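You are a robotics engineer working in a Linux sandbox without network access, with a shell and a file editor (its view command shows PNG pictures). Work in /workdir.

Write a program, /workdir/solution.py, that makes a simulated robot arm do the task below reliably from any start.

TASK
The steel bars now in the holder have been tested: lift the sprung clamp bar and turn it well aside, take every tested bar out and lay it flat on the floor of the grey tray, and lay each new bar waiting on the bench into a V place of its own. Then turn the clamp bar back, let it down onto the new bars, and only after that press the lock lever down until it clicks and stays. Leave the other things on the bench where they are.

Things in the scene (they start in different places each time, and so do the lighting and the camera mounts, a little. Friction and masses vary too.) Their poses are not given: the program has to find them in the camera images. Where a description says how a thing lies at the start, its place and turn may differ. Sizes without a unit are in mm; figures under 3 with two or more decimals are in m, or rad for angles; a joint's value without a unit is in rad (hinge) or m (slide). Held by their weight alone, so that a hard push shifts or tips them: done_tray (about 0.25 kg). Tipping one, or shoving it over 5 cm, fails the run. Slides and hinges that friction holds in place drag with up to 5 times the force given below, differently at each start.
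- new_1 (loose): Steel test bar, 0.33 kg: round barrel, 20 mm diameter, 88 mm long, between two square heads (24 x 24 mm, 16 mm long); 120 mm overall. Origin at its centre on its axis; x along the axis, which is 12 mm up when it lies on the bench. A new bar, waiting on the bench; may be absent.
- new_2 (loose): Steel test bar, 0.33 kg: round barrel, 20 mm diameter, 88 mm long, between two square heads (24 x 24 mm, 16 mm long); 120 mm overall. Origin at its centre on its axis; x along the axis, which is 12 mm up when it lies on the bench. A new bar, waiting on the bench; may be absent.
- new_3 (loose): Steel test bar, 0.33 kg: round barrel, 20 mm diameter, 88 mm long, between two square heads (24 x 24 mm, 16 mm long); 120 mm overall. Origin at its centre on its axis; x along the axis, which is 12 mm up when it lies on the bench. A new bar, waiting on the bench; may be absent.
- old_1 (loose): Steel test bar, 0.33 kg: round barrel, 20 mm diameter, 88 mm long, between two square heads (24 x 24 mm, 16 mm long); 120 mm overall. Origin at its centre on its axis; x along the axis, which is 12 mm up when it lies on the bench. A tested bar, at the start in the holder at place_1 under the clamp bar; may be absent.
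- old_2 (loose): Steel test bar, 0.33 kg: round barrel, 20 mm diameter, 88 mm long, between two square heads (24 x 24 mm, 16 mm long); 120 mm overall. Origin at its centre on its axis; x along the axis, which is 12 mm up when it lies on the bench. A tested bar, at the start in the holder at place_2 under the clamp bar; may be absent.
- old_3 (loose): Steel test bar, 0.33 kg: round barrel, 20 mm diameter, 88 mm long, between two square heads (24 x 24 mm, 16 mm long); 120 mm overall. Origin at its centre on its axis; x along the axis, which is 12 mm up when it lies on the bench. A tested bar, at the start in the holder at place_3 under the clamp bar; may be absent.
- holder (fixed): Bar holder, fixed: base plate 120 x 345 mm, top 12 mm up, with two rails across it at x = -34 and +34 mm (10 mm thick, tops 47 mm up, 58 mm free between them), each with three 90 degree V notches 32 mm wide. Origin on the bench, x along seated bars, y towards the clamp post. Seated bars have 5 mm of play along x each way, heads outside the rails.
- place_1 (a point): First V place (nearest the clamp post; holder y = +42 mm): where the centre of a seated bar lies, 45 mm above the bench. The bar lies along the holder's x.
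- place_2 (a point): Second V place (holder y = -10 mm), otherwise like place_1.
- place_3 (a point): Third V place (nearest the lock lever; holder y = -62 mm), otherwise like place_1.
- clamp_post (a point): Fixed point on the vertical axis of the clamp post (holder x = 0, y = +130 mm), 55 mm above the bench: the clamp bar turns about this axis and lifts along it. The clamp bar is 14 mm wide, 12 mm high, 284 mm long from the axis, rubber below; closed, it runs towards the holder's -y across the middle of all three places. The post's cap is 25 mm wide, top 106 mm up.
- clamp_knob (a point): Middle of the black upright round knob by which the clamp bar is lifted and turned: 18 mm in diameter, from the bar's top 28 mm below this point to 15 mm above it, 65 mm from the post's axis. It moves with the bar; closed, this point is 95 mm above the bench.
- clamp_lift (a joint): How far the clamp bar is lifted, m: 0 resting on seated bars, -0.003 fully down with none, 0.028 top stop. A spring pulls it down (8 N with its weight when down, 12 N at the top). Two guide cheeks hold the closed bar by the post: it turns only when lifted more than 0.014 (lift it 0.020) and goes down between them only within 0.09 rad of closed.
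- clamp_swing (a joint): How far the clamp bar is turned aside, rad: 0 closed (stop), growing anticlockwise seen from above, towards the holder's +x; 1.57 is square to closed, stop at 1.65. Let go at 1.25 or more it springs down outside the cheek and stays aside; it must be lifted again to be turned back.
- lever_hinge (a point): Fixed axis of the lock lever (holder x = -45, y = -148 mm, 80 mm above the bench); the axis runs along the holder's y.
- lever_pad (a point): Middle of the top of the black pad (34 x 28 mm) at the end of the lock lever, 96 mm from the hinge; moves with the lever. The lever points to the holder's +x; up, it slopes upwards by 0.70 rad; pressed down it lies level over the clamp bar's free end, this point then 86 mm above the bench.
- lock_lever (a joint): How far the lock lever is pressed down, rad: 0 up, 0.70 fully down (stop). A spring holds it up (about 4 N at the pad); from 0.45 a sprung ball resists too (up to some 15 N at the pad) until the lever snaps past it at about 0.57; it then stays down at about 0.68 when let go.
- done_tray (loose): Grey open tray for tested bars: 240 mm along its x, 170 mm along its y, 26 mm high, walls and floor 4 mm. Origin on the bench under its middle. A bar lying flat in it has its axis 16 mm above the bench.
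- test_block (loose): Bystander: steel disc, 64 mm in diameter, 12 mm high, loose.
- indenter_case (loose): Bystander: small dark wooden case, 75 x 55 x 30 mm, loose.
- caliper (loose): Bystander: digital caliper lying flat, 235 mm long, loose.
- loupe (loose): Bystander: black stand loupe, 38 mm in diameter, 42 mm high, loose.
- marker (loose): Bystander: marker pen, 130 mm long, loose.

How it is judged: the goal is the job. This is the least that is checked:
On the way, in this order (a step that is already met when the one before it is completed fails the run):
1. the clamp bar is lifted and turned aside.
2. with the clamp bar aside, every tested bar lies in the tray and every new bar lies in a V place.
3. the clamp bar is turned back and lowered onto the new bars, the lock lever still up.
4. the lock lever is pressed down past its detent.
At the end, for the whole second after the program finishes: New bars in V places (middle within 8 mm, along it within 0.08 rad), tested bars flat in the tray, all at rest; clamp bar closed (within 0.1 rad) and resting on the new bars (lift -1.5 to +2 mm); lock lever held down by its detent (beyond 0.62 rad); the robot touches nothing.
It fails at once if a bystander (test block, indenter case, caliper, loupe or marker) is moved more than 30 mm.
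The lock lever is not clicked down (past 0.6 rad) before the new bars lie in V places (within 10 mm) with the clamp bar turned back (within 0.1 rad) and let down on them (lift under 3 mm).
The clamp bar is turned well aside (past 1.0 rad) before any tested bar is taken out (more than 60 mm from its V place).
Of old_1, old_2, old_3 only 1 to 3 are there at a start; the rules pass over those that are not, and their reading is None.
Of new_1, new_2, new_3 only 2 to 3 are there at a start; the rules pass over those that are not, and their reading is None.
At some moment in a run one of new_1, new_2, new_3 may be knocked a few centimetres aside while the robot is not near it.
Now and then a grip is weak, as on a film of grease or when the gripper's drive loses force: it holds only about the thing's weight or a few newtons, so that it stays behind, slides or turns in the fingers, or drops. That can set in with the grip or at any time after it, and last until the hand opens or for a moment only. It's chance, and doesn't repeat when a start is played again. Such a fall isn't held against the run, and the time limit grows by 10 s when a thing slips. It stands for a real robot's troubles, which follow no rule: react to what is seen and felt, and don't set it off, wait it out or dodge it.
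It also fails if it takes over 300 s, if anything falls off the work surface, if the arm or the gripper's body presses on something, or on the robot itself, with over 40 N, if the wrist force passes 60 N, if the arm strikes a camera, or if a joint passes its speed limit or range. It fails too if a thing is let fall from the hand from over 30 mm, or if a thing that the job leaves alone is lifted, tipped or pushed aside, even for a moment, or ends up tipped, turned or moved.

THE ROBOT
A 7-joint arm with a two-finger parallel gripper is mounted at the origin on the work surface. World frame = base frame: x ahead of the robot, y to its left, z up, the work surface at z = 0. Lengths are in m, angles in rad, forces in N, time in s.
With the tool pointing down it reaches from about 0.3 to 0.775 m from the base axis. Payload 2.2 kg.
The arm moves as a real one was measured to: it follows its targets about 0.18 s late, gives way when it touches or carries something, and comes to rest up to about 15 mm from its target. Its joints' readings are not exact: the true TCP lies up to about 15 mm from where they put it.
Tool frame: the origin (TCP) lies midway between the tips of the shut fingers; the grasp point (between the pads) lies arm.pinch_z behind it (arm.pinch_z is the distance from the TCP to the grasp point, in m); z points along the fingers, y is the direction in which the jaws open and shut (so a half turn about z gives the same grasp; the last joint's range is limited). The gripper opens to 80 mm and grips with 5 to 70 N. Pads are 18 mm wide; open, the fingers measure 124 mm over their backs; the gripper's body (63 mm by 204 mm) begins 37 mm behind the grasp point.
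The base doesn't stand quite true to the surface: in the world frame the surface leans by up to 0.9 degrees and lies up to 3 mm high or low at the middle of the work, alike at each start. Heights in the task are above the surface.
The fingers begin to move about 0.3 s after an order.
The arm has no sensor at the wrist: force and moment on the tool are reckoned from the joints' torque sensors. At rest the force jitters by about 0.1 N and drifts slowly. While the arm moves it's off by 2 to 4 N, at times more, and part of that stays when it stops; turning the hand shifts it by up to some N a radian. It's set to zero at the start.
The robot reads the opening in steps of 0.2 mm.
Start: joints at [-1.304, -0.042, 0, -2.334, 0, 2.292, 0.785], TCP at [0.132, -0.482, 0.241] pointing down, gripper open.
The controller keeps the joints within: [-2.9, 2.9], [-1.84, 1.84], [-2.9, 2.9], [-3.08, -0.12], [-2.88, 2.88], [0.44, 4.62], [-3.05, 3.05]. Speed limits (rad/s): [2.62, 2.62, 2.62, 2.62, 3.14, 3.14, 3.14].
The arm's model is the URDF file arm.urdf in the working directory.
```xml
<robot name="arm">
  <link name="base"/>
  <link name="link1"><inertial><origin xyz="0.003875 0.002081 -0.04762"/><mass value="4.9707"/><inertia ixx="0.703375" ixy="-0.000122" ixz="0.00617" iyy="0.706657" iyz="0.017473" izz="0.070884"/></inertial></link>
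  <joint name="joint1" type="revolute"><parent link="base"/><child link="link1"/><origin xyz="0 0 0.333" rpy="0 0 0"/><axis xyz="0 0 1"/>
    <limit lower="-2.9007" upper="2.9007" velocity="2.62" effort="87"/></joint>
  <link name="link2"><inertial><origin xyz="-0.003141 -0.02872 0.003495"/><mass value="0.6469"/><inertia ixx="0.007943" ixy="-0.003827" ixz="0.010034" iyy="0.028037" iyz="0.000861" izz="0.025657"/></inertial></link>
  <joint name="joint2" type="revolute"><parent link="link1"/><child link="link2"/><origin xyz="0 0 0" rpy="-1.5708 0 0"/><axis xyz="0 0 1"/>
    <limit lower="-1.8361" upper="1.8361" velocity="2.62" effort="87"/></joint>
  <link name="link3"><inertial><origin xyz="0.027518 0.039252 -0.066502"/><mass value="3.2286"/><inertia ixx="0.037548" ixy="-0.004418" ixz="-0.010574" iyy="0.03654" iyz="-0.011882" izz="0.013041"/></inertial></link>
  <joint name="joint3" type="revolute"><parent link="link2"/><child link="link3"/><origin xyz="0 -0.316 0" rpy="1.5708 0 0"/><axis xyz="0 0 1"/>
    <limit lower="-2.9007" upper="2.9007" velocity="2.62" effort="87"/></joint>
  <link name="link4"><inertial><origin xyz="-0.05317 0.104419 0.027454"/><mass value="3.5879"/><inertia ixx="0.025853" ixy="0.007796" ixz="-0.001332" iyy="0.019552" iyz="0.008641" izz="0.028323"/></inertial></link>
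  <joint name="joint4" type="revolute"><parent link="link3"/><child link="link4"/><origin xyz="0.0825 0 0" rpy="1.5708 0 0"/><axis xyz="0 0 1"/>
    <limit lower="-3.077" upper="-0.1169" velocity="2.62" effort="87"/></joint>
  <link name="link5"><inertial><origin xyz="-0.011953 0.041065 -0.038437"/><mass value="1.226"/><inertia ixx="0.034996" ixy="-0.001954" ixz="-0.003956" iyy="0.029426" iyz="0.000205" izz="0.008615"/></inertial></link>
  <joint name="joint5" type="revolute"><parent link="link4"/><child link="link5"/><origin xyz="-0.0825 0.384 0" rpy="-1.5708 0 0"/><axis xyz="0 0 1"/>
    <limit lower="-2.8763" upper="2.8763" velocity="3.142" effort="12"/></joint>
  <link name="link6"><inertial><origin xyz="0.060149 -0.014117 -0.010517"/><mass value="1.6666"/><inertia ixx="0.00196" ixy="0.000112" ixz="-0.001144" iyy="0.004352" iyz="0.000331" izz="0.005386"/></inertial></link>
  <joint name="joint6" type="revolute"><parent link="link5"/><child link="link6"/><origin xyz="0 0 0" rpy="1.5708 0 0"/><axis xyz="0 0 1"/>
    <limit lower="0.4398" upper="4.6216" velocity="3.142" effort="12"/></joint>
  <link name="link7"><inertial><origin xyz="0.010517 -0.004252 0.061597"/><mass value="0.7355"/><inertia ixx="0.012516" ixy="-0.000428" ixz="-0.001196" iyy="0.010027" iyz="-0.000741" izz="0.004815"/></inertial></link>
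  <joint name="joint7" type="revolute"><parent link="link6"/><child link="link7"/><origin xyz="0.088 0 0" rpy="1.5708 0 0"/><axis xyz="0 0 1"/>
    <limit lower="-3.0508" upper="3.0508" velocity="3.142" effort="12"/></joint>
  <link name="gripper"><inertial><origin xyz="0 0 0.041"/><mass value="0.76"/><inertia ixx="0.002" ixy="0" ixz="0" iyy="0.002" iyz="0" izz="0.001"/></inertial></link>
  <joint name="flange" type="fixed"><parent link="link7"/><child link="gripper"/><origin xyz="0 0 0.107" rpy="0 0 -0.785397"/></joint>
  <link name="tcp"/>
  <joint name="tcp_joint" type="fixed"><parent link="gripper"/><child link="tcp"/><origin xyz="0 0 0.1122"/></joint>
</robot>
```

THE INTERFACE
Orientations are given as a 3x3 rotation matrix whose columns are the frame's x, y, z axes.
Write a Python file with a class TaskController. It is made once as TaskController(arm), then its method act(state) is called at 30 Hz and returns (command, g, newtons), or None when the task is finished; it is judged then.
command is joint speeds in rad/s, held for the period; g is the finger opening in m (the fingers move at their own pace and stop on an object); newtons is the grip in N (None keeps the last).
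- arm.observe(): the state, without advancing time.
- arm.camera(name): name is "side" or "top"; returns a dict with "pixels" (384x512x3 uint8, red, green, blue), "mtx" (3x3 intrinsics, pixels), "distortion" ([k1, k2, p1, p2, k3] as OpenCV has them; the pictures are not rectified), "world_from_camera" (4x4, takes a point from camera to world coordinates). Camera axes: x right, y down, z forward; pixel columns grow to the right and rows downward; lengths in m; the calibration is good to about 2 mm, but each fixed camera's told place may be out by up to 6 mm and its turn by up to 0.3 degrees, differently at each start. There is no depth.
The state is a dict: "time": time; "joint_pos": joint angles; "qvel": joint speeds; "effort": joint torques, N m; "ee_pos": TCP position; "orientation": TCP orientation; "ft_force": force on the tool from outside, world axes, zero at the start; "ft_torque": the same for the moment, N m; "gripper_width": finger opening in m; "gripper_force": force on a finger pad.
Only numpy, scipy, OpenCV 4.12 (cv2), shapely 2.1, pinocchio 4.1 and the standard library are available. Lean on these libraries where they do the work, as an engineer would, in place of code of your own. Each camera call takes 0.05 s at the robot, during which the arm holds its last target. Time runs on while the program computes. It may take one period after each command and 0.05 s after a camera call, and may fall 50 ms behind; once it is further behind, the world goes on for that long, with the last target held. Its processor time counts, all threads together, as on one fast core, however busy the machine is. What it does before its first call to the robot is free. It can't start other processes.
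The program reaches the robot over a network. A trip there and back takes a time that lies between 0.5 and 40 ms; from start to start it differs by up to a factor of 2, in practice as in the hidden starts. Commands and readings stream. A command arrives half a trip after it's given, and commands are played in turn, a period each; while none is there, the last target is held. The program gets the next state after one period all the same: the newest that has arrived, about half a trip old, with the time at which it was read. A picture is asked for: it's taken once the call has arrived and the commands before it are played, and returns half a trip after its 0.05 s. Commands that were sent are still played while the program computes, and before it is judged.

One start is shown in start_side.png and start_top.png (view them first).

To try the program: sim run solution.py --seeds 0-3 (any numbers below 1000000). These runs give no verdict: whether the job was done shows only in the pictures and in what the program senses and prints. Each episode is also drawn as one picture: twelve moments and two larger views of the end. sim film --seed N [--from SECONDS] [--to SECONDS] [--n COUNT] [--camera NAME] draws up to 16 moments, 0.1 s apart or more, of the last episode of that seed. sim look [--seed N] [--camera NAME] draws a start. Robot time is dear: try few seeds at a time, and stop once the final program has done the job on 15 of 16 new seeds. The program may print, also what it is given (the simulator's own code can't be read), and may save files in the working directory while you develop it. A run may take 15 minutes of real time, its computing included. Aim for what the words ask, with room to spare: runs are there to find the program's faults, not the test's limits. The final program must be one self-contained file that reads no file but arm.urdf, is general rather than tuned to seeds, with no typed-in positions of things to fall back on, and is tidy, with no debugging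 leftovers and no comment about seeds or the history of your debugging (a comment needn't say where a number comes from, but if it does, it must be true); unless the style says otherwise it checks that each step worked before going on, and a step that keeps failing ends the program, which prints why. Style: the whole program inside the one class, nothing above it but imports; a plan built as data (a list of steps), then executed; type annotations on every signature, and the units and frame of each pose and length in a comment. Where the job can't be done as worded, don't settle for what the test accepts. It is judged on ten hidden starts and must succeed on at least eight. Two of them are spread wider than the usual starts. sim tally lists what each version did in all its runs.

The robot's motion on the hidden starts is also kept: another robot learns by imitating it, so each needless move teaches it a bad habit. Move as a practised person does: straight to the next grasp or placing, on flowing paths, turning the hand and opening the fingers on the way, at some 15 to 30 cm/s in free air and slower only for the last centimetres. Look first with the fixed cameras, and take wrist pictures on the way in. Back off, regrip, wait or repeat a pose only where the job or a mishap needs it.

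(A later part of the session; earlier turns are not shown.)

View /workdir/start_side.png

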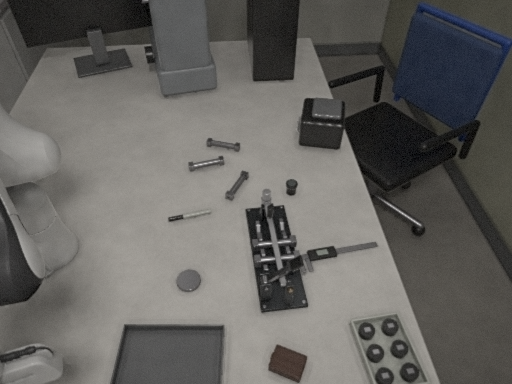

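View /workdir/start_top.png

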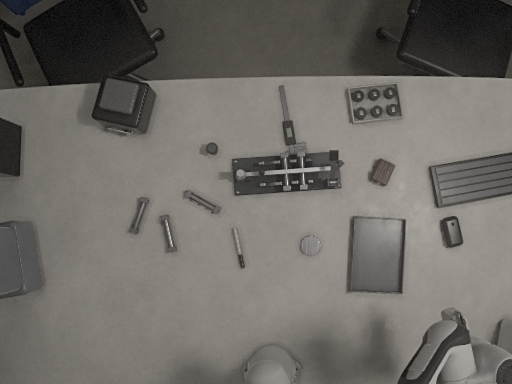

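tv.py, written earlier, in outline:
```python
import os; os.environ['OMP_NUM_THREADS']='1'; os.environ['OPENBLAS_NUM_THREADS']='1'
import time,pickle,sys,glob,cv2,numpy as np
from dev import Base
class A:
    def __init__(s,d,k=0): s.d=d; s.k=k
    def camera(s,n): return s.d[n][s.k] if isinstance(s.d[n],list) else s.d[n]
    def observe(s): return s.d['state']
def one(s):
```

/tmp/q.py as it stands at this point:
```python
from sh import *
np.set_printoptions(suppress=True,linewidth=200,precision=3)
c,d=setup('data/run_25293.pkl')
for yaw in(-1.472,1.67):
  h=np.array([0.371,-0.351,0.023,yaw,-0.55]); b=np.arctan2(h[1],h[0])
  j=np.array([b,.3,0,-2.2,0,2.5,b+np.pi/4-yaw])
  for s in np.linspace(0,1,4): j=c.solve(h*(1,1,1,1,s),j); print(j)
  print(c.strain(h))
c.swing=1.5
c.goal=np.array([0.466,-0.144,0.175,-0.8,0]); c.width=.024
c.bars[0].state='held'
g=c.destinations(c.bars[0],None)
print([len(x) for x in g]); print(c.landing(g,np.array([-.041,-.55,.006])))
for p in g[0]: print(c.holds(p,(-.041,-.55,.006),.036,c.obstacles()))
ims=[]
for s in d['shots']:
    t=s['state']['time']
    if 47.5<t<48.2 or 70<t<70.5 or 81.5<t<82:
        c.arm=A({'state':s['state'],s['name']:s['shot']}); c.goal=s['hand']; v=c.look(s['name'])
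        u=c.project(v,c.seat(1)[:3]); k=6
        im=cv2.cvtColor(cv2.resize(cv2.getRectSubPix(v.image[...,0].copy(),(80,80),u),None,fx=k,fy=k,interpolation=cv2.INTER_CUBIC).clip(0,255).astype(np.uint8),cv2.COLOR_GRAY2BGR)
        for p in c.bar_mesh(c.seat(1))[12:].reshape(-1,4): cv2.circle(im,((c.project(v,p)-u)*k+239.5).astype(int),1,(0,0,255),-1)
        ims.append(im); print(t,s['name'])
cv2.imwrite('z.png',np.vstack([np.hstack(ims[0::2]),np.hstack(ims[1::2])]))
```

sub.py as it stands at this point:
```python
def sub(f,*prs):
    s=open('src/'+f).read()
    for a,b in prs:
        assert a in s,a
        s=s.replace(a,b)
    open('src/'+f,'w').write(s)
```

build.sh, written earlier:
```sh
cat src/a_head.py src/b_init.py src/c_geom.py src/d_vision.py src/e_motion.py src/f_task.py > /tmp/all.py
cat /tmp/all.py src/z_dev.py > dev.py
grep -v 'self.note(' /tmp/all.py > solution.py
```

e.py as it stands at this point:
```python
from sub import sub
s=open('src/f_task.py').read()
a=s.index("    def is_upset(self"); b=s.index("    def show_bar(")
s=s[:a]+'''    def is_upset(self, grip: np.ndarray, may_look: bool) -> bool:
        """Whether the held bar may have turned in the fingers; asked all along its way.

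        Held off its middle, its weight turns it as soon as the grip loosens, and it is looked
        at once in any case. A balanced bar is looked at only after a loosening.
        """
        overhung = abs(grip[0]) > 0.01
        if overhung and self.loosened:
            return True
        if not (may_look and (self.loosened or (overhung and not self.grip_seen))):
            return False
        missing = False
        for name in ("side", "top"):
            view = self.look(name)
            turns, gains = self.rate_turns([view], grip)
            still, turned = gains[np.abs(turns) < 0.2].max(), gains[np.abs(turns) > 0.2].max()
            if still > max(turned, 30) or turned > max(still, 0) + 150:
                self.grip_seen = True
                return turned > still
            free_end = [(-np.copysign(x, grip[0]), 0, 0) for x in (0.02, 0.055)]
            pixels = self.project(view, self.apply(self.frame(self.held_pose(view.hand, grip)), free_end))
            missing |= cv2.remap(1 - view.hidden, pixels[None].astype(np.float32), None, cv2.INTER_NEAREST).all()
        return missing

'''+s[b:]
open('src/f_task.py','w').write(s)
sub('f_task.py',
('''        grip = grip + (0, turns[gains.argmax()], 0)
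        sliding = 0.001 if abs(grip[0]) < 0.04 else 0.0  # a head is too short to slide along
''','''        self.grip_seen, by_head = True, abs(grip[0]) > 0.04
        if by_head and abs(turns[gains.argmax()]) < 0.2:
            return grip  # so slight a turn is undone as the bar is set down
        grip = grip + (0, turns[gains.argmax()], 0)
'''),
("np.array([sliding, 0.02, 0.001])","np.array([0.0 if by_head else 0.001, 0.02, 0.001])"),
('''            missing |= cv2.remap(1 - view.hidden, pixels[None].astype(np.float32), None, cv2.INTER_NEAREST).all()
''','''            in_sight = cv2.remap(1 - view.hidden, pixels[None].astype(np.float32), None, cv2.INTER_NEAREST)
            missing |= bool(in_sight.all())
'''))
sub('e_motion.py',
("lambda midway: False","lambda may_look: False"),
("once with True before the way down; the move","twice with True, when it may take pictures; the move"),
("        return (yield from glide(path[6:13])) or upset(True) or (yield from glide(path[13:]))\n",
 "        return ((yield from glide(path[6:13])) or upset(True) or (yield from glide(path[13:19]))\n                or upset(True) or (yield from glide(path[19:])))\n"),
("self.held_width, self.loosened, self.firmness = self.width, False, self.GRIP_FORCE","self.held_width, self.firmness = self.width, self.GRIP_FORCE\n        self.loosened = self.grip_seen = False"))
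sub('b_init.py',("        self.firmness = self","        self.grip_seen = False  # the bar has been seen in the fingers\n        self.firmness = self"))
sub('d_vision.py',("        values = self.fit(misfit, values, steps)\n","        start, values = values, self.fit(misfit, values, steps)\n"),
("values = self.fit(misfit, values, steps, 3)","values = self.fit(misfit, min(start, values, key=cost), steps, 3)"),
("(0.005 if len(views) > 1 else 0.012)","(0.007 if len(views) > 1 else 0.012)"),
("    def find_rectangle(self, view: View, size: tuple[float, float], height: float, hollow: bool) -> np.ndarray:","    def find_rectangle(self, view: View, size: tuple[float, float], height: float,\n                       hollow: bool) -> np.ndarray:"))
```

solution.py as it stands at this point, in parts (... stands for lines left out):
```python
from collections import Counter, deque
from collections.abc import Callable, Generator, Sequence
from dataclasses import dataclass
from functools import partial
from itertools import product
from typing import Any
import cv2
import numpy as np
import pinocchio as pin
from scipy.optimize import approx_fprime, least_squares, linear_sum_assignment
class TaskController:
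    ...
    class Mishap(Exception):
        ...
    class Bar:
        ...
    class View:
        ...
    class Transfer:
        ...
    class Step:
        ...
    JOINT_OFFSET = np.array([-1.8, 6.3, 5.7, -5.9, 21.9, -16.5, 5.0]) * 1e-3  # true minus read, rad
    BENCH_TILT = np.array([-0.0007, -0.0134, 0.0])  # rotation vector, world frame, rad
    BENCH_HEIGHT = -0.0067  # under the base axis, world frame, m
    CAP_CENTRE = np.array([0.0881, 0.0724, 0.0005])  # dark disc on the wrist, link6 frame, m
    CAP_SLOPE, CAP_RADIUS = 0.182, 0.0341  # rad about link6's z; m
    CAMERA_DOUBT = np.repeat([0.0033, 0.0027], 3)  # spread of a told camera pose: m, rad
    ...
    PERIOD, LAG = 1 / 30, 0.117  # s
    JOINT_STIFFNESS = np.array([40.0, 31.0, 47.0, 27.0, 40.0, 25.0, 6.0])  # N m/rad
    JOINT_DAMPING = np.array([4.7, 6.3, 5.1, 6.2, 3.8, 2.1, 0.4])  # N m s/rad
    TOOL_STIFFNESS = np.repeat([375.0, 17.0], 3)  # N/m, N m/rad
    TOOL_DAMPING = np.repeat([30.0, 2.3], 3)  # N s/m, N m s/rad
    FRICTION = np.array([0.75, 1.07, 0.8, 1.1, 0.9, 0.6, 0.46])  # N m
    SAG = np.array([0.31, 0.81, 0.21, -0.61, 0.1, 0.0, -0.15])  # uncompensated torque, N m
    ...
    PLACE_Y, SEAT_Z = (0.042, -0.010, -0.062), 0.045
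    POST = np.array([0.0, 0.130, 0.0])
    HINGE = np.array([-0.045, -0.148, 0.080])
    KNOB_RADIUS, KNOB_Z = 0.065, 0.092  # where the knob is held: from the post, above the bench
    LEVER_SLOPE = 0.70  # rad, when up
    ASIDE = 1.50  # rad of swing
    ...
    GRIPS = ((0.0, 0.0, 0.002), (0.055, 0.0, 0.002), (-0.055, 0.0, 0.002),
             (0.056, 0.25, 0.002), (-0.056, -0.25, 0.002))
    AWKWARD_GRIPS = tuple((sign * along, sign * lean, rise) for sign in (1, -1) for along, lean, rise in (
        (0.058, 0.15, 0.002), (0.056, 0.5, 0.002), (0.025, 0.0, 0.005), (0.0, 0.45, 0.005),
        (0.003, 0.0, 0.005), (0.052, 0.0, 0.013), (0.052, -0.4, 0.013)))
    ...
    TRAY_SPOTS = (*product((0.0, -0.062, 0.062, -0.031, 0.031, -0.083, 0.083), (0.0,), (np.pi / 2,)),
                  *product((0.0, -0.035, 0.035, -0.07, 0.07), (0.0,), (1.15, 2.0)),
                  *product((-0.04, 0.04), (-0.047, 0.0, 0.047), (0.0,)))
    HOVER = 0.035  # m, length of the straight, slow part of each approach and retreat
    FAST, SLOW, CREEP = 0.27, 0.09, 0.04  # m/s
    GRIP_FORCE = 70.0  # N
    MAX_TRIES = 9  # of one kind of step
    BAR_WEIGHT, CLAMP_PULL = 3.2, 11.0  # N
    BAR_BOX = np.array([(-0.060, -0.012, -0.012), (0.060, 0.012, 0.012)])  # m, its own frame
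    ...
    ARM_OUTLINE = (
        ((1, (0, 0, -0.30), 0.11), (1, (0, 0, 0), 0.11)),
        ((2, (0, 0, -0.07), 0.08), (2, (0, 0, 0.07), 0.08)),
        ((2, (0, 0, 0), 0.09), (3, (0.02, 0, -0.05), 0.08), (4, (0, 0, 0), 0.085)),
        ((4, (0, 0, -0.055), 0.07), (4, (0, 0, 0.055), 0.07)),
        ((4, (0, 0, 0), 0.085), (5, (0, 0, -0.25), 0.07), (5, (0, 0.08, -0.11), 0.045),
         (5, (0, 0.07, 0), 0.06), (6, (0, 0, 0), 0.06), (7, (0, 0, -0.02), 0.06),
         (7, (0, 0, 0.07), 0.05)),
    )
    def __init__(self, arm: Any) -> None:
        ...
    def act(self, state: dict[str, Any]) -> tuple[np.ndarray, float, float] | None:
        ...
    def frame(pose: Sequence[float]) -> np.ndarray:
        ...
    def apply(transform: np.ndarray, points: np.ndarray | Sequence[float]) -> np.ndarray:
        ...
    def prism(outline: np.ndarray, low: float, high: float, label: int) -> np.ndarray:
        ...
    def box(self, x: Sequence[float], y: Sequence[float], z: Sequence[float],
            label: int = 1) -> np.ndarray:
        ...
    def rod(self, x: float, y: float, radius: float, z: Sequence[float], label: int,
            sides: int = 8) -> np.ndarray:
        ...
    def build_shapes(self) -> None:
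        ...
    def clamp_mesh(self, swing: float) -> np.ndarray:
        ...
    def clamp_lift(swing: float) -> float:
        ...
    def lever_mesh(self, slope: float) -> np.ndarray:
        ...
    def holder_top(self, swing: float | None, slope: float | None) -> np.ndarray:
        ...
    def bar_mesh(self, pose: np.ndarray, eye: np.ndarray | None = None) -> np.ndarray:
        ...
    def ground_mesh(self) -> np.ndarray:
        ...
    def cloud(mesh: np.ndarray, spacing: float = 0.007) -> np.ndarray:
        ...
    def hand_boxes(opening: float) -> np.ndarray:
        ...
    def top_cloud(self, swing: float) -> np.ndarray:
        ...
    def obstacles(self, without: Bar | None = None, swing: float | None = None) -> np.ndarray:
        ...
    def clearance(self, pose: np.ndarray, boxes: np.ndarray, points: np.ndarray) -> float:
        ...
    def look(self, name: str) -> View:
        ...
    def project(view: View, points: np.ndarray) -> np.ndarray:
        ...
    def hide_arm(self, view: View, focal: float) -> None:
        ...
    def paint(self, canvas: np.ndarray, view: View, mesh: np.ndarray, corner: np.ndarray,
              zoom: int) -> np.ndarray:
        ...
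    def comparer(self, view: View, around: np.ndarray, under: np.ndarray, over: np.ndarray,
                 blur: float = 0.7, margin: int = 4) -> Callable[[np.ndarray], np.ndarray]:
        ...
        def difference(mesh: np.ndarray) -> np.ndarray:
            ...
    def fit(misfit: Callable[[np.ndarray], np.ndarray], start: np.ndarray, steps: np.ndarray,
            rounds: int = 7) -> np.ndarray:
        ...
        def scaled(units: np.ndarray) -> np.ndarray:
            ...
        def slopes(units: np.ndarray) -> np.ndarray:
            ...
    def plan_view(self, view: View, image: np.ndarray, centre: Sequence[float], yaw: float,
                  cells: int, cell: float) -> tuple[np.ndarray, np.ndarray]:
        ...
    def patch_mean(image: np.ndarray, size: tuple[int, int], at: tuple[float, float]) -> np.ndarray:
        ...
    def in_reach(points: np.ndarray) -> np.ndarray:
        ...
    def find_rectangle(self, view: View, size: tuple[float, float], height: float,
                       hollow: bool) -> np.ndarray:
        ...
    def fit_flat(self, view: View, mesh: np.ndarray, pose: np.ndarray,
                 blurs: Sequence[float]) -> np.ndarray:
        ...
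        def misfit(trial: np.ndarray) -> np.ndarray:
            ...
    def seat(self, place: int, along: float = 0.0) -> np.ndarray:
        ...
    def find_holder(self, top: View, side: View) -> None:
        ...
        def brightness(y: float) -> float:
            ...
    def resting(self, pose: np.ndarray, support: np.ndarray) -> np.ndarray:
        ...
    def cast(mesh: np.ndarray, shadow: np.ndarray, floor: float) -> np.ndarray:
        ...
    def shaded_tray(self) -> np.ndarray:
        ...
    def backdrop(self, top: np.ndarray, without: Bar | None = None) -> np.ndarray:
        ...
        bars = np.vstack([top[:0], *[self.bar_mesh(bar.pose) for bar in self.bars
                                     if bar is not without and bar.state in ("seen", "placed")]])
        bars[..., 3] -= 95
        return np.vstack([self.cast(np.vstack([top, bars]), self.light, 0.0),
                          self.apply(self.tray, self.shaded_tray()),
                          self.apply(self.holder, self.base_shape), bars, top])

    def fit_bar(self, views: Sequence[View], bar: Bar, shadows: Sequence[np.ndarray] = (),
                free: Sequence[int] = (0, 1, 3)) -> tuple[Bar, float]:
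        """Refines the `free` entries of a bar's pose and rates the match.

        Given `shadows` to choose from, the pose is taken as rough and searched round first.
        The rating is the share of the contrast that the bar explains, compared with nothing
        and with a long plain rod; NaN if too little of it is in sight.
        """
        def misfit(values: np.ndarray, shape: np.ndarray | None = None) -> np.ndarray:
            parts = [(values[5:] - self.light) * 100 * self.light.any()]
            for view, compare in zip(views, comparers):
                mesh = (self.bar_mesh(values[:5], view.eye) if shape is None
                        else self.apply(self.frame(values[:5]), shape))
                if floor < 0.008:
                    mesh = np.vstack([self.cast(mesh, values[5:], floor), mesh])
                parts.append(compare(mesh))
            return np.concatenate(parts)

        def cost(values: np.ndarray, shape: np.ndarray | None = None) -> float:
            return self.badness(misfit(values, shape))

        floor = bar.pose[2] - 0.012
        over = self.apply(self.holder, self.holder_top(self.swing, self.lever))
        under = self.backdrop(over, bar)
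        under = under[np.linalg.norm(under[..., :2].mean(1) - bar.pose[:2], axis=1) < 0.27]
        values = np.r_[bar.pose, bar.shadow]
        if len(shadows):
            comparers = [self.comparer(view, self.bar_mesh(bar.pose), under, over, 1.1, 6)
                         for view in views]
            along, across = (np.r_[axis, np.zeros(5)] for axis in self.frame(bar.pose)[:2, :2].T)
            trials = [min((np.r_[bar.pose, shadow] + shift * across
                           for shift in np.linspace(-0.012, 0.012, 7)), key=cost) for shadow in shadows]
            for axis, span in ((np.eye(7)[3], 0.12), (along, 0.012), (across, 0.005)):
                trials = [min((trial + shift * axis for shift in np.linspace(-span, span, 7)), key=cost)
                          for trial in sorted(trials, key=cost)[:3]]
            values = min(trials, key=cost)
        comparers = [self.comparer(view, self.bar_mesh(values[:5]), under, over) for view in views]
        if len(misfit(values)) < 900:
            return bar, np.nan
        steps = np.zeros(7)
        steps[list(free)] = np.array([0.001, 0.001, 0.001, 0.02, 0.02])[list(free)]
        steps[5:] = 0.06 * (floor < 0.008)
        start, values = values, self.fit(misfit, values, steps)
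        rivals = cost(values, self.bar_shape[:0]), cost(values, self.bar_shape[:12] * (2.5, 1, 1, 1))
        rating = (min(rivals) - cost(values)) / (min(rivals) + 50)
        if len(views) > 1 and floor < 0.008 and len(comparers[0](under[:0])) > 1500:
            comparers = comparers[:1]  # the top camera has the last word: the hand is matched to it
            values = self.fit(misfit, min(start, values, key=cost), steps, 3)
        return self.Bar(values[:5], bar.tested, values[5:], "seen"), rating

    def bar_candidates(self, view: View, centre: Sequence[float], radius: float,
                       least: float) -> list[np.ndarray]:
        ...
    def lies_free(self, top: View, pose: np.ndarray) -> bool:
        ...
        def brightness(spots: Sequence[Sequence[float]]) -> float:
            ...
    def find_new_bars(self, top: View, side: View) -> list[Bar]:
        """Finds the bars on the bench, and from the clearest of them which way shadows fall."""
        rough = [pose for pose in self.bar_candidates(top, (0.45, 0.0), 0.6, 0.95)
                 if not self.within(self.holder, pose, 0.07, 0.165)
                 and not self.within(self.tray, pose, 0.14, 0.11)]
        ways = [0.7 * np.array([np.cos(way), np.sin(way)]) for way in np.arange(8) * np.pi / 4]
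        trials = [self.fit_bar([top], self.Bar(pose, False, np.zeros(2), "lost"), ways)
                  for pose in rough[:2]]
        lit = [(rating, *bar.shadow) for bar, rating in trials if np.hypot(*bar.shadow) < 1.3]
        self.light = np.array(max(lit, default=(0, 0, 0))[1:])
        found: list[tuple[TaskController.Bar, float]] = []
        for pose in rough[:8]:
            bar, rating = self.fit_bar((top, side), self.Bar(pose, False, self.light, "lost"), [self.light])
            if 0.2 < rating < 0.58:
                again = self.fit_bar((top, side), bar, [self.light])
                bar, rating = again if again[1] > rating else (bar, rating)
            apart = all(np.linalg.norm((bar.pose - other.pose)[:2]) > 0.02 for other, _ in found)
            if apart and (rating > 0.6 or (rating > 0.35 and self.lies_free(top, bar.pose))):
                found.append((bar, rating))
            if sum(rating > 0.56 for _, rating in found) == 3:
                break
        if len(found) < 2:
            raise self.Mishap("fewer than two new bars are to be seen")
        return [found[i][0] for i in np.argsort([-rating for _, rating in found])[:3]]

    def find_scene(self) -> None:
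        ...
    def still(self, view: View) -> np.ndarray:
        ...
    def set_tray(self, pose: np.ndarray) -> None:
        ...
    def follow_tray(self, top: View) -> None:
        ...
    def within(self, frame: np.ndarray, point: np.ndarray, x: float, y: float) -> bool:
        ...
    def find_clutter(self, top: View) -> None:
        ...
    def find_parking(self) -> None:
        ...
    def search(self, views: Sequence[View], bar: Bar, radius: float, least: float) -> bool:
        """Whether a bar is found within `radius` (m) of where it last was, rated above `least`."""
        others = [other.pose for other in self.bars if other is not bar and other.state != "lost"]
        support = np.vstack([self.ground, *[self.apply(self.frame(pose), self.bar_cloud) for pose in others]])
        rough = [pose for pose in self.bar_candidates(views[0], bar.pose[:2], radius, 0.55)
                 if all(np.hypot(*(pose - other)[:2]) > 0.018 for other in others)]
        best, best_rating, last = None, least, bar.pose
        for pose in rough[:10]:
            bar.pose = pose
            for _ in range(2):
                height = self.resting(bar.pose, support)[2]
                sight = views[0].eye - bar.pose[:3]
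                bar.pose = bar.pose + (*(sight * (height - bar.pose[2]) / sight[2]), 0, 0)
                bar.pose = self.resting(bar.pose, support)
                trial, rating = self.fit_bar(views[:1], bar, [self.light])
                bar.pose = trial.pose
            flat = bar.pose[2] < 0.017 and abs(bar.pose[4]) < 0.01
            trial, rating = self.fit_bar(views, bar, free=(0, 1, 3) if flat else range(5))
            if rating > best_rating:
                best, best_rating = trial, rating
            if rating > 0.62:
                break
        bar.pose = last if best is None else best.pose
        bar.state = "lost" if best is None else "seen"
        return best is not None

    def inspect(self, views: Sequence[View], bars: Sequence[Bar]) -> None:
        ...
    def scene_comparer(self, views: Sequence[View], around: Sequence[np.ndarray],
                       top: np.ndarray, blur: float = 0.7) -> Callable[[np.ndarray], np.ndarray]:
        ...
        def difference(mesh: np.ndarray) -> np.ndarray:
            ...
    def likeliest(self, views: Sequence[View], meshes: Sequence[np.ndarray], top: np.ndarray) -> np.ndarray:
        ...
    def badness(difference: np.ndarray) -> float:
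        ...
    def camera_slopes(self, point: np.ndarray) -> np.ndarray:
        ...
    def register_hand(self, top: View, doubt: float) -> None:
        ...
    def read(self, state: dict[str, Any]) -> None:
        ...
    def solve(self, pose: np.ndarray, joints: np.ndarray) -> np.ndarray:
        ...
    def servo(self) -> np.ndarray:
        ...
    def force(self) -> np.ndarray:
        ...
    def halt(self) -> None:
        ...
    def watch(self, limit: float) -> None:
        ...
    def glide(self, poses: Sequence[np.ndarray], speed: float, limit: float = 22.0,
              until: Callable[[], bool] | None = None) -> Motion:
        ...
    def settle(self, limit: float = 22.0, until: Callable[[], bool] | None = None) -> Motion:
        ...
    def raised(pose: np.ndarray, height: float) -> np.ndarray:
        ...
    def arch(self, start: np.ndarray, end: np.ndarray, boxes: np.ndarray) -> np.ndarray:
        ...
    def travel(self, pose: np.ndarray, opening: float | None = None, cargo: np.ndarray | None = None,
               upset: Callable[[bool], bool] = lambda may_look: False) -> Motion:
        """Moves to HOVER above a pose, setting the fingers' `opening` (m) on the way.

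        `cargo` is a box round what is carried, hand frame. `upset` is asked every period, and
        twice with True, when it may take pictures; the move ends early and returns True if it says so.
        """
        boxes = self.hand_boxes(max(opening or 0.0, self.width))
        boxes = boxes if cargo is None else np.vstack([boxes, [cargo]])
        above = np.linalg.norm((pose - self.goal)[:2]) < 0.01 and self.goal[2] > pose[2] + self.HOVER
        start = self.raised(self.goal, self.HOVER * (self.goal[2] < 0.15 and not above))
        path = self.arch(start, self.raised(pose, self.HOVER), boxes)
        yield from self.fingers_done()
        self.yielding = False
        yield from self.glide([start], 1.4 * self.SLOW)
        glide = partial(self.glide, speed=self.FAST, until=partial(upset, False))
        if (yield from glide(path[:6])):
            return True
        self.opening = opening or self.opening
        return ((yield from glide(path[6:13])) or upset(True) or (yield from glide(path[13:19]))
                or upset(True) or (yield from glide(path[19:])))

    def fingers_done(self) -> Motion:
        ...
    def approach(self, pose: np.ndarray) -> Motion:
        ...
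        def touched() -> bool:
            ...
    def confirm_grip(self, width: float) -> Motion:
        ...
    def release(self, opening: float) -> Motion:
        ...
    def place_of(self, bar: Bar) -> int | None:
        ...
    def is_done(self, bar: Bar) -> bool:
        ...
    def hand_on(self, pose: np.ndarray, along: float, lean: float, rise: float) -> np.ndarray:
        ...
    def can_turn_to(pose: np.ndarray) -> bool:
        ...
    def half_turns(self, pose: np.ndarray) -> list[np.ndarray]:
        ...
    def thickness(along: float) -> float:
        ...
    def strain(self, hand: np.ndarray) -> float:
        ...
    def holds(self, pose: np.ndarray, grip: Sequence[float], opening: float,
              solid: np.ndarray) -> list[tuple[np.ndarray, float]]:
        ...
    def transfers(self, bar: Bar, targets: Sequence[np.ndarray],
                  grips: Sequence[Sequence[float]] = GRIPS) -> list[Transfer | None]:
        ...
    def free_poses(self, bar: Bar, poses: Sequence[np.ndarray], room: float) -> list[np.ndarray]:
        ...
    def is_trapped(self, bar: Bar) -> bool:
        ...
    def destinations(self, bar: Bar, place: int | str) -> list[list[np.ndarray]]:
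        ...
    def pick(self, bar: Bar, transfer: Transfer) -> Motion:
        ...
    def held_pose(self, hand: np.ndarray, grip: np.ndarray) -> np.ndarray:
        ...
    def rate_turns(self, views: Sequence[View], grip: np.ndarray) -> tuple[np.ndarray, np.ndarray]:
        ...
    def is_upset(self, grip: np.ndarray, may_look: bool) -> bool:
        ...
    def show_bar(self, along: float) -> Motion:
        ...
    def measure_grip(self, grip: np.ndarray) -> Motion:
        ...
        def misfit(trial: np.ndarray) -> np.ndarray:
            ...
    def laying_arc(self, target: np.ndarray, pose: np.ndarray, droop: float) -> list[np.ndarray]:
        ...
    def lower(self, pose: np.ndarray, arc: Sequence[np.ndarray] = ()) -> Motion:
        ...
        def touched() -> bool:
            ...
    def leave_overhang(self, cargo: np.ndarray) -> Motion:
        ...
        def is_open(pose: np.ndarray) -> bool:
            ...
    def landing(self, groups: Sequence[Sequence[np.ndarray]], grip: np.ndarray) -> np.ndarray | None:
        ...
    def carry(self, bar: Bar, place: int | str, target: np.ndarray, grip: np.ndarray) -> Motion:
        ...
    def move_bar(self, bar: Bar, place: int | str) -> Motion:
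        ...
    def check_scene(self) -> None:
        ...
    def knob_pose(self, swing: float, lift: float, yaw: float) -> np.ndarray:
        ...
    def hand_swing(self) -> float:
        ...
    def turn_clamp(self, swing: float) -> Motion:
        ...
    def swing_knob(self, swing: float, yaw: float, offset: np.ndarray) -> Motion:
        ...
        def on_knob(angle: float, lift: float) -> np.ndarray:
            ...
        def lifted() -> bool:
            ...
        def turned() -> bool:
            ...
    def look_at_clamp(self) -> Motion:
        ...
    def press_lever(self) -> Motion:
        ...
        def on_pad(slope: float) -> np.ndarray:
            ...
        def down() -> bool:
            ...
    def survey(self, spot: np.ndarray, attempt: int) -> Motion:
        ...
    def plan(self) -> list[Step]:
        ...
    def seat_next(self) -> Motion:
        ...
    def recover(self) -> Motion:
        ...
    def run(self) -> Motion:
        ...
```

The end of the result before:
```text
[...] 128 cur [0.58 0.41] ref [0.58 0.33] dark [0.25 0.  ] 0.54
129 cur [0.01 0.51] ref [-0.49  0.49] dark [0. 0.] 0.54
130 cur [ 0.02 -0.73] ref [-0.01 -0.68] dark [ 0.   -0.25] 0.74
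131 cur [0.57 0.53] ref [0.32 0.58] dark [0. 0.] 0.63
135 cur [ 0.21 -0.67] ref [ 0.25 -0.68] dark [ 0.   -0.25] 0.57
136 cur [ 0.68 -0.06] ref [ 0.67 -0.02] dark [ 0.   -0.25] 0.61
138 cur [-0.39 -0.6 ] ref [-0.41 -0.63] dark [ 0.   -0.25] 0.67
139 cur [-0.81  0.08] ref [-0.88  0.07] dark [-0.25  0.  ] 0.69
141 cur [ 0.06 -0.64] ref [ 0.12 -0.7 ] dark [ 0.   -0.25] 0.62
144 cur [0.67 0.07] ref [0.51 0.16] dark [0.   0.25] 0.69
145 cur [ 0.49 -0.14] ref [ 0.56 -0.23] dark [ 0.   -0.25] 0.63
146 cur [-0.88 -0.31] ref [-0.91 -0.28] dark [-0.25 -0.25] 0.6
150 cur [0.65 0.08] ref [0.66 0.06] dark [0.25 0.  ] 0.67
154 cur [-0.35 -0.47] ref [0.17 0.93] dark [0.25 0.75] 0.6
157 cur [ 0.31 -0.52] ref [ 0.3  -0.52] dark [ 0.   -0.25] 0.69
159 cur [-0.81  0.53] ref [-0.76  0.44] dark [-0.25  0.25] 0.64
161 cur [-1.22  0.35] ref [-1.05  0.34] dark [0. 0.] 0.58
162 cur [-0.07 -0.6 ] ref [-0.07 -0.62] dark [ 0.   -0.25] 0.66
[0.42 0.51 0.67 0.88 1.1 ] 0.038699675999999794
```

```bash
cd /workdir && cat > q.py <<'E'
from tv import *
REF={r[0]:r[2] for r in pickle.load(open('light.pkl','rb'))}
def one(s):
    c=Base(A(pickle.load(open(f'data/s{s}.pkl','rb')))); c.note=lambda *a:None
    top=c.look('top'); c.find_holder(top,c.look('side')); c.set_tray(c.find_rectangle(top,(.24,.17),.02,True))
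    rough=[p for p in c.bar_candidates(top,(.45,0),.6,.95) if not c.within(c.holder,p,.07,.165) and not c.within(c.tray,p,.14,.11)][:2]
    W=lambda n,o=0:[0.7*np.array([np.cos(w),np.sin(w)]) for w in (np.arange(n)+o)*2*np.pi/n]
    def pick(groups): return np.array(max((np.mean([r for _,r in T]),*max(T,key=lambda t:t[1])[0].shadow) for T in groups)[1:])
    out=[]; t=time.process_time()
    def rec(l):
        nonlocal t
        out.extend([np.linalg.norm(l-REF[s]),time.process_time()-t]); t=time.process_time()
    first=[c.fit_bar([top],c.Bar(p,False,np.zeros(2),'lost'),W(8)) for p in rough]; rec(pick([[f] for f in first]))
    rec(pick([[c.fit_bar([top],c.Bar(b.pose,False,w,'lost')) for b,_ in first] for w in W(6)]))
    rec(pick([[c.fit_bar([top],c.Bar(p,False,w,'lost'),[w]) for p in rough] for w in W(4,.5)]))
    rec(pick([[c.fit_bar([top],c.Bar(p,False,w,'lost'),[w]) for p in rough] for w in W(6)]))
    return out
if __name__=='__main__':
    from multiprocessing import Pool
    S=sorted(REF); R=np.array(Pool(4).map(one,S))
    for k in range(4): print(k,'t %.2f'%R[:,2*k+1].mean(),[(S[i],round(float(R[i,2*k]),2)) for i in np.flatnonzero(R[:,2*k]>.35)])
E
python q.py
```

```text
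0 t 0.31 [(101, 1.1), (110, 1.08), (129, 0.51), (154, 1.49)]
1 t 0.48 [(101, 1.07), (129, 0.45), (152, 0.46)]
2 t 0.55 [(129, 0.41)]
3 t 0.83 [(129, 0.43)]
```

```bash
cd /workdir && cat > e.py <<'E'
from sub import sub
s=open('src/d_vision.py').read()
a=s.index("        ways = [0.7 *"); b=s.index("        found: list[tuple[TaskController.Bar")
s=s[:a]+'''        if len(rough) < 2:
            raise self.Mishap("fewer than two new bars are to be seen")
        lights = []
        for shadow in np.array(list(product((-0.5, 0.5), repeat=2))):
            bars, ratings = zip(*[self.fit_bar([top], self.Bar(pose, False, shadow, "lost"), rough=True)
                                  for pose in rough[:2]])
            ratings = np.nan_to_num(ratings)
            lights.append((ratings.sum(), *bars[ratings.argmax()].shadow))
        self.light = np.clip(max(lights)[1:], -1.2, 1.2)
'''+s[b:]
a=s.index("            trials = [min((np.r_[bar.pose, shadow]"); b=s.index("        comparers = [self.comparer(view, self.bar_mesh(values[:5])")
s=s[:a]+'''            for axis, span in ((across, 0.012), (np.eye(7)[3], 0.12), (along, 0.012), (across, 0.005)):
                values = min(values + np.outer(np.linspace(-span, span, 7), axis), key=cost)
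'''+s[b:]
s=s.replace("rough = [pose for","candidates = [pose for").replace("len(rough)","len(candidates)").replace("in rough[:","in candidates[:")
open('src/d_vision.py','w').write(s)
sub('d_vision.py',
("bar: Bar, shadows: Sequence[np.ndarray] = (),","bar: Bar, rough: bool = False,"),
("Given `shadows` to choose from, the pose is taken as rough and searched round first.","A `rough` pose is searched round first."),
("        if len(shadows):\n","        if rough:\n"),
('''            bar, rating = self.fit_bar((top, side), self.Bar(pose, False, self.light, "lost"), [self.light])''','''            bar, rating = self.fit_bar((top, side), self.Bar(pose, False, self.light, "lost"), rough=True)'''),
("self.fit_bar((top, side), bar, [self.light])","self.fit_bar((top, side), bar, rough=True)"),
("            bar.pose = pose\n","            bar.pose, bar.shadow = pose, self.light\n"),
("self.fit_bar(views[:1], bar, [self.light])","self.fit_bar(views[:1], bar, rough=True)"),
('''                 if not self.within(self.holder, pose, 0.07, 0.165)
                 and not''','''                      if not self.within(self.holder, pose, 0.07, 0.165)
                      and not'''),
('''                 if all(np.hypot(*(pose - other)''','''                      if all(np.hypot(*(pose - other)'''),
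)
sub('e_motion.py',('''        twice with True, when it may take pictures; the move ends early and returns True if it says so.
''','''        twice with True, when it may take pictures. The move ends early and returns True if
        `upset` says so.
'''))
E
python e.py; sh build.sh; python tv.py > tv.log; sed 's/H\[.*al//' tv.log | awk '{printf "%s:%s%s ",$1,$5,$7}' | md5sum; grep -E '^(101|110|154|129|8|135|128) ' tv.log | sed 's/H\[.*al//'; python dry.py | head -4;  awk 'length>110' solution.py; python - <<'E'
import ast
t=ast.parse(open('solution.py').read())
print([type(n).__name__ for n in t.body])
for n in ast.walk(t):
    if isinstance(n,ast.FunctionDef):
        if n.returns is None or any(a.annotation is None for a in n.args.args if a.arg!='self'): print('unannotated',n.name)
        st={x.id for x in ast.walk(n) if isinstance(x,ast.Name) and isinstance(x.ctx,ast.Store)}; ld={x.id for x in ast.walk(n) if isinstance(x,ast.Name) and isinstance(x.ctx,ast.Load)}
        if st-ld-{'_'}: print('unused',n.name,st-ld)
    if isinstance(n,ast.Lambda): print('lambda',n.lineno)
src=open('solution.py').read()
import re
for name in set(re.findall(r'def (\w+)',src))|set(re.findall(r'^    ([A-Z_]+)',src,re.M))|set(re.findall(r'self\.(\w+)',src)):
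    if len(re.findall(r'\b'+name+r'\b',src))<2: print('once',name)
E
grep -n -i -E "seed|debug|note\(" solution.py; sed -n '/def rate_turns/,/def check_scene/p' solution.py
```

```text
d724133af048ce9ff6f40d0883a9dc2e  -
8 3.1s 7 old 2 new 2 [0.55/0.37] [0.25/0.04] 0.55 0.50
101 3.2s 6 old 2 new 3 [0.57/0.35] [0.29/0.04] 0.64 0.63 0.66
110 3.5s 9 old 2 new 3 [0.51/0.34] [0.30/0.06] 0.61 0.65 0.59
128 2.5s 7 old 1 new 2 [0.57/0.38] [0.25/0.04] 0.71 0.53
129 3.8s 8 old 3 new 3 [0.45/0.34] [0.27/0.03] 0.62 0.69 0.52 0.31x(0.41,-0.57) 0.33x(0.62,-0.34)
135 2.9s 11 old 3 new 3 [0.53/0.35] [0.28/0.06] 0.63 0.64 0.50 0.46x(0.41,-0.57)
154 3.6s 18 old 2 new 2 [0.56/0.36] [0.26/0.09] 0.66 0.62 0.36x(0.41,-0.56) 0.43x(0.65,-0.17)
107 p15 N2 PARK T5 T3 T6 N1 N4
109 p17 N1 PARK T3 T6 N2 N4
127 p12 N1 PARK T5 T2 T5 N3 N4
holder margins [(151, np.float64(0.08), [-0.02, -0.23, 0.0, 2.94]), (103, np.float64(0.11), [-0.03, -0.23, 0.0, 0.14]), (129, np.float64(0.11), [-0.02, -0.0, 0.0, 2.87]), (136, np.float64(0.12), [-0.0, -0.21, 0.0, -3.01])]
['ImportFrom', 'ImportFrom', 'ImportFrom', 'ImportFrom', 'ImportFrom', 'ImportFrom', 'Import', 'Import', 'Import', 'ImportFrom', 'ClassDef']
lambda 1038
lambda 1447
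once M
once L
once __init__
    def rate_turns(self, views: Sequence[View], grip: np.ndarray) -> tuple[np.ndarray, np.ndarray]:
        """Turns (rad of lean) the held bar may have made, and how much of the pictures each explains."""
        pull = np.sign(grip[0]) if abs(grip[0]) > 0.01 else 0.0
        turns = 0.16 * np.arange(-12, 13)
        turns = turns[(np.abs(grip[1] + turns - 0.9 * pull) < 1.05) | (turns == 0)]
        meshes = [self.bar_mesh(self.held_pose(views[0].hand, grip + (0, turn, 0)), views[0].eye)
                  for turn in turns]
        badness = self.likeliest(views, [*meshes, meshes[0][:0]], self.holder_top(self.swing, self.lever))
        self.loosened, self.firmness = False, self.pad_force
        return turns, badness[-1] - badness[:-1]

    def is_upset(self, grip: np.ndarray, may_look: bool) -> bool:
        """Whether the held bar may have turned in the fingers; asked all along its way.

        Held off its middle, its weight turns it as soon as the grip loosens, and it is looked
        at once in any case. A balanced bar is looked at only after a loosening.
        """
        overhung = abs(grip[0]) > 0.01
        if overhung and self.loosened:
            return True
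        if not (may_look and (self.loosened or (overhung and not self.grip_seen))):
            return False
        missing = False
        for name in ("side", "top"):
            view = self.look(name)
            turns, gains = self.rate_turns([view], grip)
            still, turned = gains[np.abs(turns) < 0.2].max(), gains[np.abs(turns) > 0.2].max()
            if still > max(turned, 30) or turned > max(still, 0) + 150:
                self.grip_seen = True
                return turned > still
            free_end = [(-np.copysign(x, grip[0]), 0, 0) for x in (0.02, 0.055)]
            pixels = self.project(view, self.apply(self.frame(self.held_pose(view.hand, grip)), free_end))
            in_sight = cv2.remap(1 - view.hidden, pixels[None].astype(np.float32), None, cv2.INTER_NEAREST)
            missing |= bool(in_sight.all())
        return missing

    def show_bar(self, along: float) -> Motion:
        """Raises a bar held `along` (m) off its middle and points it aslant at the side camera."""
        points = np.vstack([self.obstacles(), self.clutter, self.goal[:3] * (1, 1, 0)])
        below = points[np.linalg.norm(points[:, :2] - self.goal[:2], axis=1) < 0.13, 2].max()
        lifted = self.raised(self.goal, max(0.0, below + 0.135 - self.goal[2]))
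        x, y = (self.goal[:2] - self.eyes["side"][:2]) * np.sign(along)
        yaws = np.arctan2(y, x) + np.add.outer((-0.9, 0.9), (-2 * np.pi, 0, 2 * np.pi)).ravel()
        poses = [np.array([*lifted[:3], yaw, 0]) for yaw in yaws[np.argsort(np.abs(yaws - self.goal[3]))]]
        self.yielding = False
        yield from self.glide([lifted, next(filter(self.can_turn_to, poses))], 0.7 * self.FAST, 35.0)

    def measure_grip(self, grip: np.ndarray) -> Motion:
        """Stops, and sees how the bar now lies in the fingers."""
        def misfit(trial: np.ndarray) -> np.ndarray:
            return compare(self.bar_mesh(self.held_pose(self.hand, trial), views[0].eye))

        if abs(grip[0]) > 0.01:
            yield from self.show_bar(grip[0])
        yield from self.settle(35.0)
        views = self.look("side"), self.look("top")
        if self.within(self.tray, self.hand, 0.12, 0.12):
            self.follow_tray(views[1])
        turns, gains = self.rate_turns(views, grip)
        self.grip_seen, by_head = True, abs(grip[0]) > 0.04
        if by_head and abs(turns[gains.argmax()]) < 0.2:
            return grip  # so slight a turn is undone as the bar is set down
        grip = grip + (0, turns[gains.argmax()], 0)
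        for blur in (1.3, 0.7):
            compare = self.scene_comparer(views, [self.bar_mesh(self.held_pose(self.hand, grip))],
                                          self.holder_top(self.swing, self.lever), blur)
            grip = self.fit(misfit, grip, np.array([0.0 if by_head else 0.001, 0.02, 0.001]))
        return grip

    def laying_arc(self, target: np.ndarray, pose: np.ndarray, droop: float) -> list[np.ndarray]:
        """Hand poses, leading to `pose`, that tip a bar down about its low end onto `target`.

        The bar starts `droop` (rad) off level and turns between the fingers.
        """
        low_end = self.frame(target) @ self.frame((-0.060 * np.sign(droop), 0, -0.012, 0, 0))
        grasp = self.apply(np.linalg.inv(low_end), pose[:3])
        return [np.r_[self.apply(low_end @ self.frame((0, 0, 0, 0, -angle)), grasp), pose[3:]]
                for angle in np.linspace(droop, 0, 10)[:-1]]

    def lower(self, pose: np.ndarray, arc: Sequence[np.ndarray] = ()) -> Motion:
        """Lowers a bar until it rests, with the hand at `pose`; returns how far (m) it stays above.

        A bar that hangs askew is first stood on its low end and led down along `arc`.
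        """
        calm = np.mean(self.forces, axis=0)[2]

        def touched() -> bool:
            return self.force()[2] > calm + 9

        if len(arc):
            yield from self.glide(arc[:1], 1.5 * self.CREEP, until=touched)
            self.yielding, self.squeeze = True, 15.0
            yield from self.glide(arc[1:], self.SLOW, 28.0)
        stopped = yield from self.glide([self.raised(pose, 0.008)], self.SLOW, until=touched)
        stopped = stopped or (yield from self.glide([self.raised(pose, 0.001)], self.CREEP, until=touched))
        self.yielding, self.load = True, 0.0
        stopped = stopped or (yield from self.glide([self.raised(pose, -0.003)], self.CREEP, until=touched))
        if not stopped or self.hand[2] > pose[2] + 0.003:
            self.goal[2] = max(self.goal[2], self.hand[2] - 0.015)
            yield from self.settle(30.0)
        if self.hand[2] > pose[2] + 0.004:
            self.squeeze = 15.0  # so that a bar that touches with one end can swing level
            self.goal[2] = self.hand[2] - 0.012
            for _ in range(2):
                yield from self.settle(30.0)
        return self.hand[2] - pose[2]

    def leave_overhang(self, cargo: np.ndarray) -> Motion:
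        """Draws a held bar (a box, hand frame) out from under the clamp bar or the lever, if it is."""
        def is_open(pose: np.ndarray) -> bool:
            return all(self.clearance(self.raised(pose, height), cargo[None], overhangs) > 0.002
                       for height in (0.02, 0.04, 0.06))

        points = self.obstacles()
        overhangs = points[points[:, 2] > self.goal[2] + 0.02]
        if is_open(self.goal):
            return
        boxes = np.vstack([self.hand_boxes(self.width), [cargo]])
        start = self.raised(self.goal, 0.016)
        for distance, way in product((0.03, 0.06, 0.09, 0.12), np.arange(12) * np.pi / 6):
            path = np.linspace(start, start + distance * np.array([np.cos(way), np.sin(way), 0, 0, 0]), 5)
            if is_open(path[-1]) and all(self.clearance(pose, boxes, points) > 0.002 for pose in path[1:]):
                yield from self.glide(path, self.SLOW)
                return

    def landing(self, groups: Sequence[Sequence[np.ndarray]], grip: np.ndarray) -> np.ndarray | None:
        """The handiest pose to lay the held bar at, from the first group that the grip can serve."""
        solid = self.obstacles()
        for poses in groups:
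            rated = [(cost + np.linalg.norm((twin - self.goal)[:4] * (8, 8, 0, 0.8)), *twin) for pose in poses
                     for twin, cost in self.holds(pose, grip, self.width + 0.012, solid)]
            if rated:
                return np.array(min(rated)[1:])
        return None

    def carry(self, bar: Bar, place: int | str, target: np.ndarray, grip: np.ndarray) -> Motion:
        """Takes the held bar to a pose and lowers it there.

        Returns the pose it was given, and whether it was simply set down, without any dragging.

        A bar that has shifted in the fingers is levelled by pitching the hand. If there is no
        room for that at its destination, it is laid on the bench to be gripped afresh.
        """
        clean = True
        for attempt in range(4):
            along, lean, rise = grip
            droop = lean - np.clip(lean, -0.55, 0.55)
            if attempt:
                groups = self.destinations(bar, place)[int(isinstance(place, int) and droop != 0):]
                better = self.landing(groups, grip - (0, droop, 0))
                target = target if better is None else better
            if attempt and target[2] < 0.03:
                rise = max(rise, 0.004)  # or the fingertips would reach the floor first
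            pose = self.hand_on(target, along, lean - droop, rise)
            arc = self.laying_arc(target, pose, droop) if droop else []
            in_hand = self.frame(self.held_pose(np.zeros(5), grip))
            corners = self.apply(in_hand, list(product(*self.BAR_BOX.T)))
            cargo = np.array([corners.min(0), corners.max(0)])
            self.load, self.squeeze = self.BAR_WEIGHT, self.GRIP_FORCE
            try:
                yield from self.leave_overhang(cargo)
                upset = partial(self.is_upset, grip)
                if not (yield from self.travel(arc[0] if arc else pose, cargo=cargo, upset=upset)):
                    gap = yield from self.lower(pose, arc)
                    if gap < (0.004 if target[2] > 0.03 and not attempt else 0.008):
                        return target, clean and not droop
                    self.goal, clean = self.raised(self.hand, 0.02), False
            except self.Mishap:
                if not self.held_width:
                    raise
                self.goal, clean = self.raised(self.hand, 0.02), False
            self.squeeze = self.GRIP_FORCE
            grip = yield from self.measure_grip(grip)
        yield from self.glide([self.raised(self.goal, -self.goal[2])], self.CREEP, 12.0)
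        raise self.Mishap("the bar does not go down into its place")

    def move_bar(self, bar: Bar, place: int | str) -> Motion:
        """Takes a bar to `place`, which is as for destinations().

        If no grip suits both ends of the way, the bar is laid on the bench first.
        """
        *groups, bench = self.destinations(bar, place)
        bench = [spot for spot in bench if np.linalg.norm((spot - bar.pose)[:2]) > 0.03]
        for poses, grips in product([*groups, bench], (self.GRIPS, self.AWKWARD_GRIPS)):
            ways = [way for way in self.transfers(bar, poses, grips) if way]
            if ways:
                break
        else:
            bar.state = "lost"  # to be measured again, and tried after the others
            self.bars.sort(key=lambda other: other is bar)
            raise self.Mishap("the hand has no room to take the bar")
        transfer = ways[np.argmin([way.cost for way in ways])]
        grip = yield from self.pick(bar, transfer)
        if grip is not None:
            target, clean = yield from self.carry(bar, place, transfer.target, grip)
            yield from self.release(self.width + 0.012)
            self.check_scene()
            bar.pose, bar.state = target, "placed" if clean else "lost"

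    def check_scene(self) -> None:
```

```bash
cd /workdir && cat > e.py <<'E'
from sub import sub
sub('f_task.py',("            self.bars.sort(key=lambda other: other is bar)\n","            self.bars.remove(bar)\n            self.bars.append(bar)\n"),
('''        Returns the pose it was given, and whether it was simply set down, without any dragging.

        A bar that has shifted in the fingers is levelled by pitching the hand. If there is no
        room for that at its destination, it is laid on the bench to be gripped afresh.
''','''        A bar that has shifted in the fingers is levelled by pitching the hand. If there is no
        room for that at its destination, it is laid on the bench to be gripped afresh.
        Returns the pose it was given, and whether it was simply set down, without any dragging.
'''))
sub('e_motion.py',("upset: Callable[[bool], bool] = lambda may_look: False)","upset: Callable[[bool], bool] | None = None)"),
('''        boxes = self.hand_boxes(max(opening or 0.0''','''        def stop(may_look: bool = False) -> bool:
            return upset is not None and upset(may_look)

        boxes = self.hand_boxes(max(opening or 0.0'''),
("until=partial(upset, False))","until=stop)"),("or upset(True) or (yield from glide(path[13:19]))","or stop(True) or (yield from glide(path[13:19]))"),("or upset(True) or (yield from glide(path[19:]))","or stop(True) or (yield from glide(path[19:]))"))
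E
python e.py; sh build.sh; grep -c lambda solution.py; sim run solution.py --seeds 300-303 | cut -c1-170
```

```text
0
seed 300: ran (66.58 s, 3.92 s of it while the program computed)
  peaks (forces smoothed over 0.04 s; joint_speed as a share of its limit): {'wrist_N': 24.27, 'joint_speed': 0.43}
  printed:
    At 45.0 s, trying to seat a new bar: it slipped out of the fingers.
    Done: the new bars are clamped and locked, the tested ones lie in the tray.
seed 301: ran (64.33 s, 3.89 s of it while the program computed)
  peaks (forces smoothed over 0.04 s; joint_speed as a share of its limit): {'wrist_N': 24.38, 'joint_speed': 0.55}
  printed:
    At 36.3 s, trying to seat a new bar: it slipped out of the fingers.
    Done: the new bars are clamped and locked, the tested ones lie in the tray.
seed 302: ran (50.12 s, 3.07 s of it while the program computed)
  peaks (forces smoothed over 0.04 s; joint_speed as a share of its limit): {'wrist_N': 24.22, 'joint_speed': 0.53}
  printed:
    Done: the new bars are clamped and locked, the tested ones lie in the tray.
seed 303: ran (57.06 s, 3.09 s of it while the program computed)
  peaks (forces smoothed over 0.04 s; joint_speed as a share of its limit): {'wrist_N': 24.94, 'joint_speed': 0.44}
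  printed:
    At 27.1 s, trying to seat a new bar: it slipped out of the fingers.
    Done: the new bars are clamped and locked, the tested ones lie in the tray.
seed 300 drawn, picture: /workdir/pics/film_132_300.png
seed 301 drawn, picture: /workdir/pics/film_132_301.png
seed 302 drawn, picture: /workdir/pics/film_132_302.png
seed 303 drawn, picture: /workdir/pics/film_132_303.png
4 run
```

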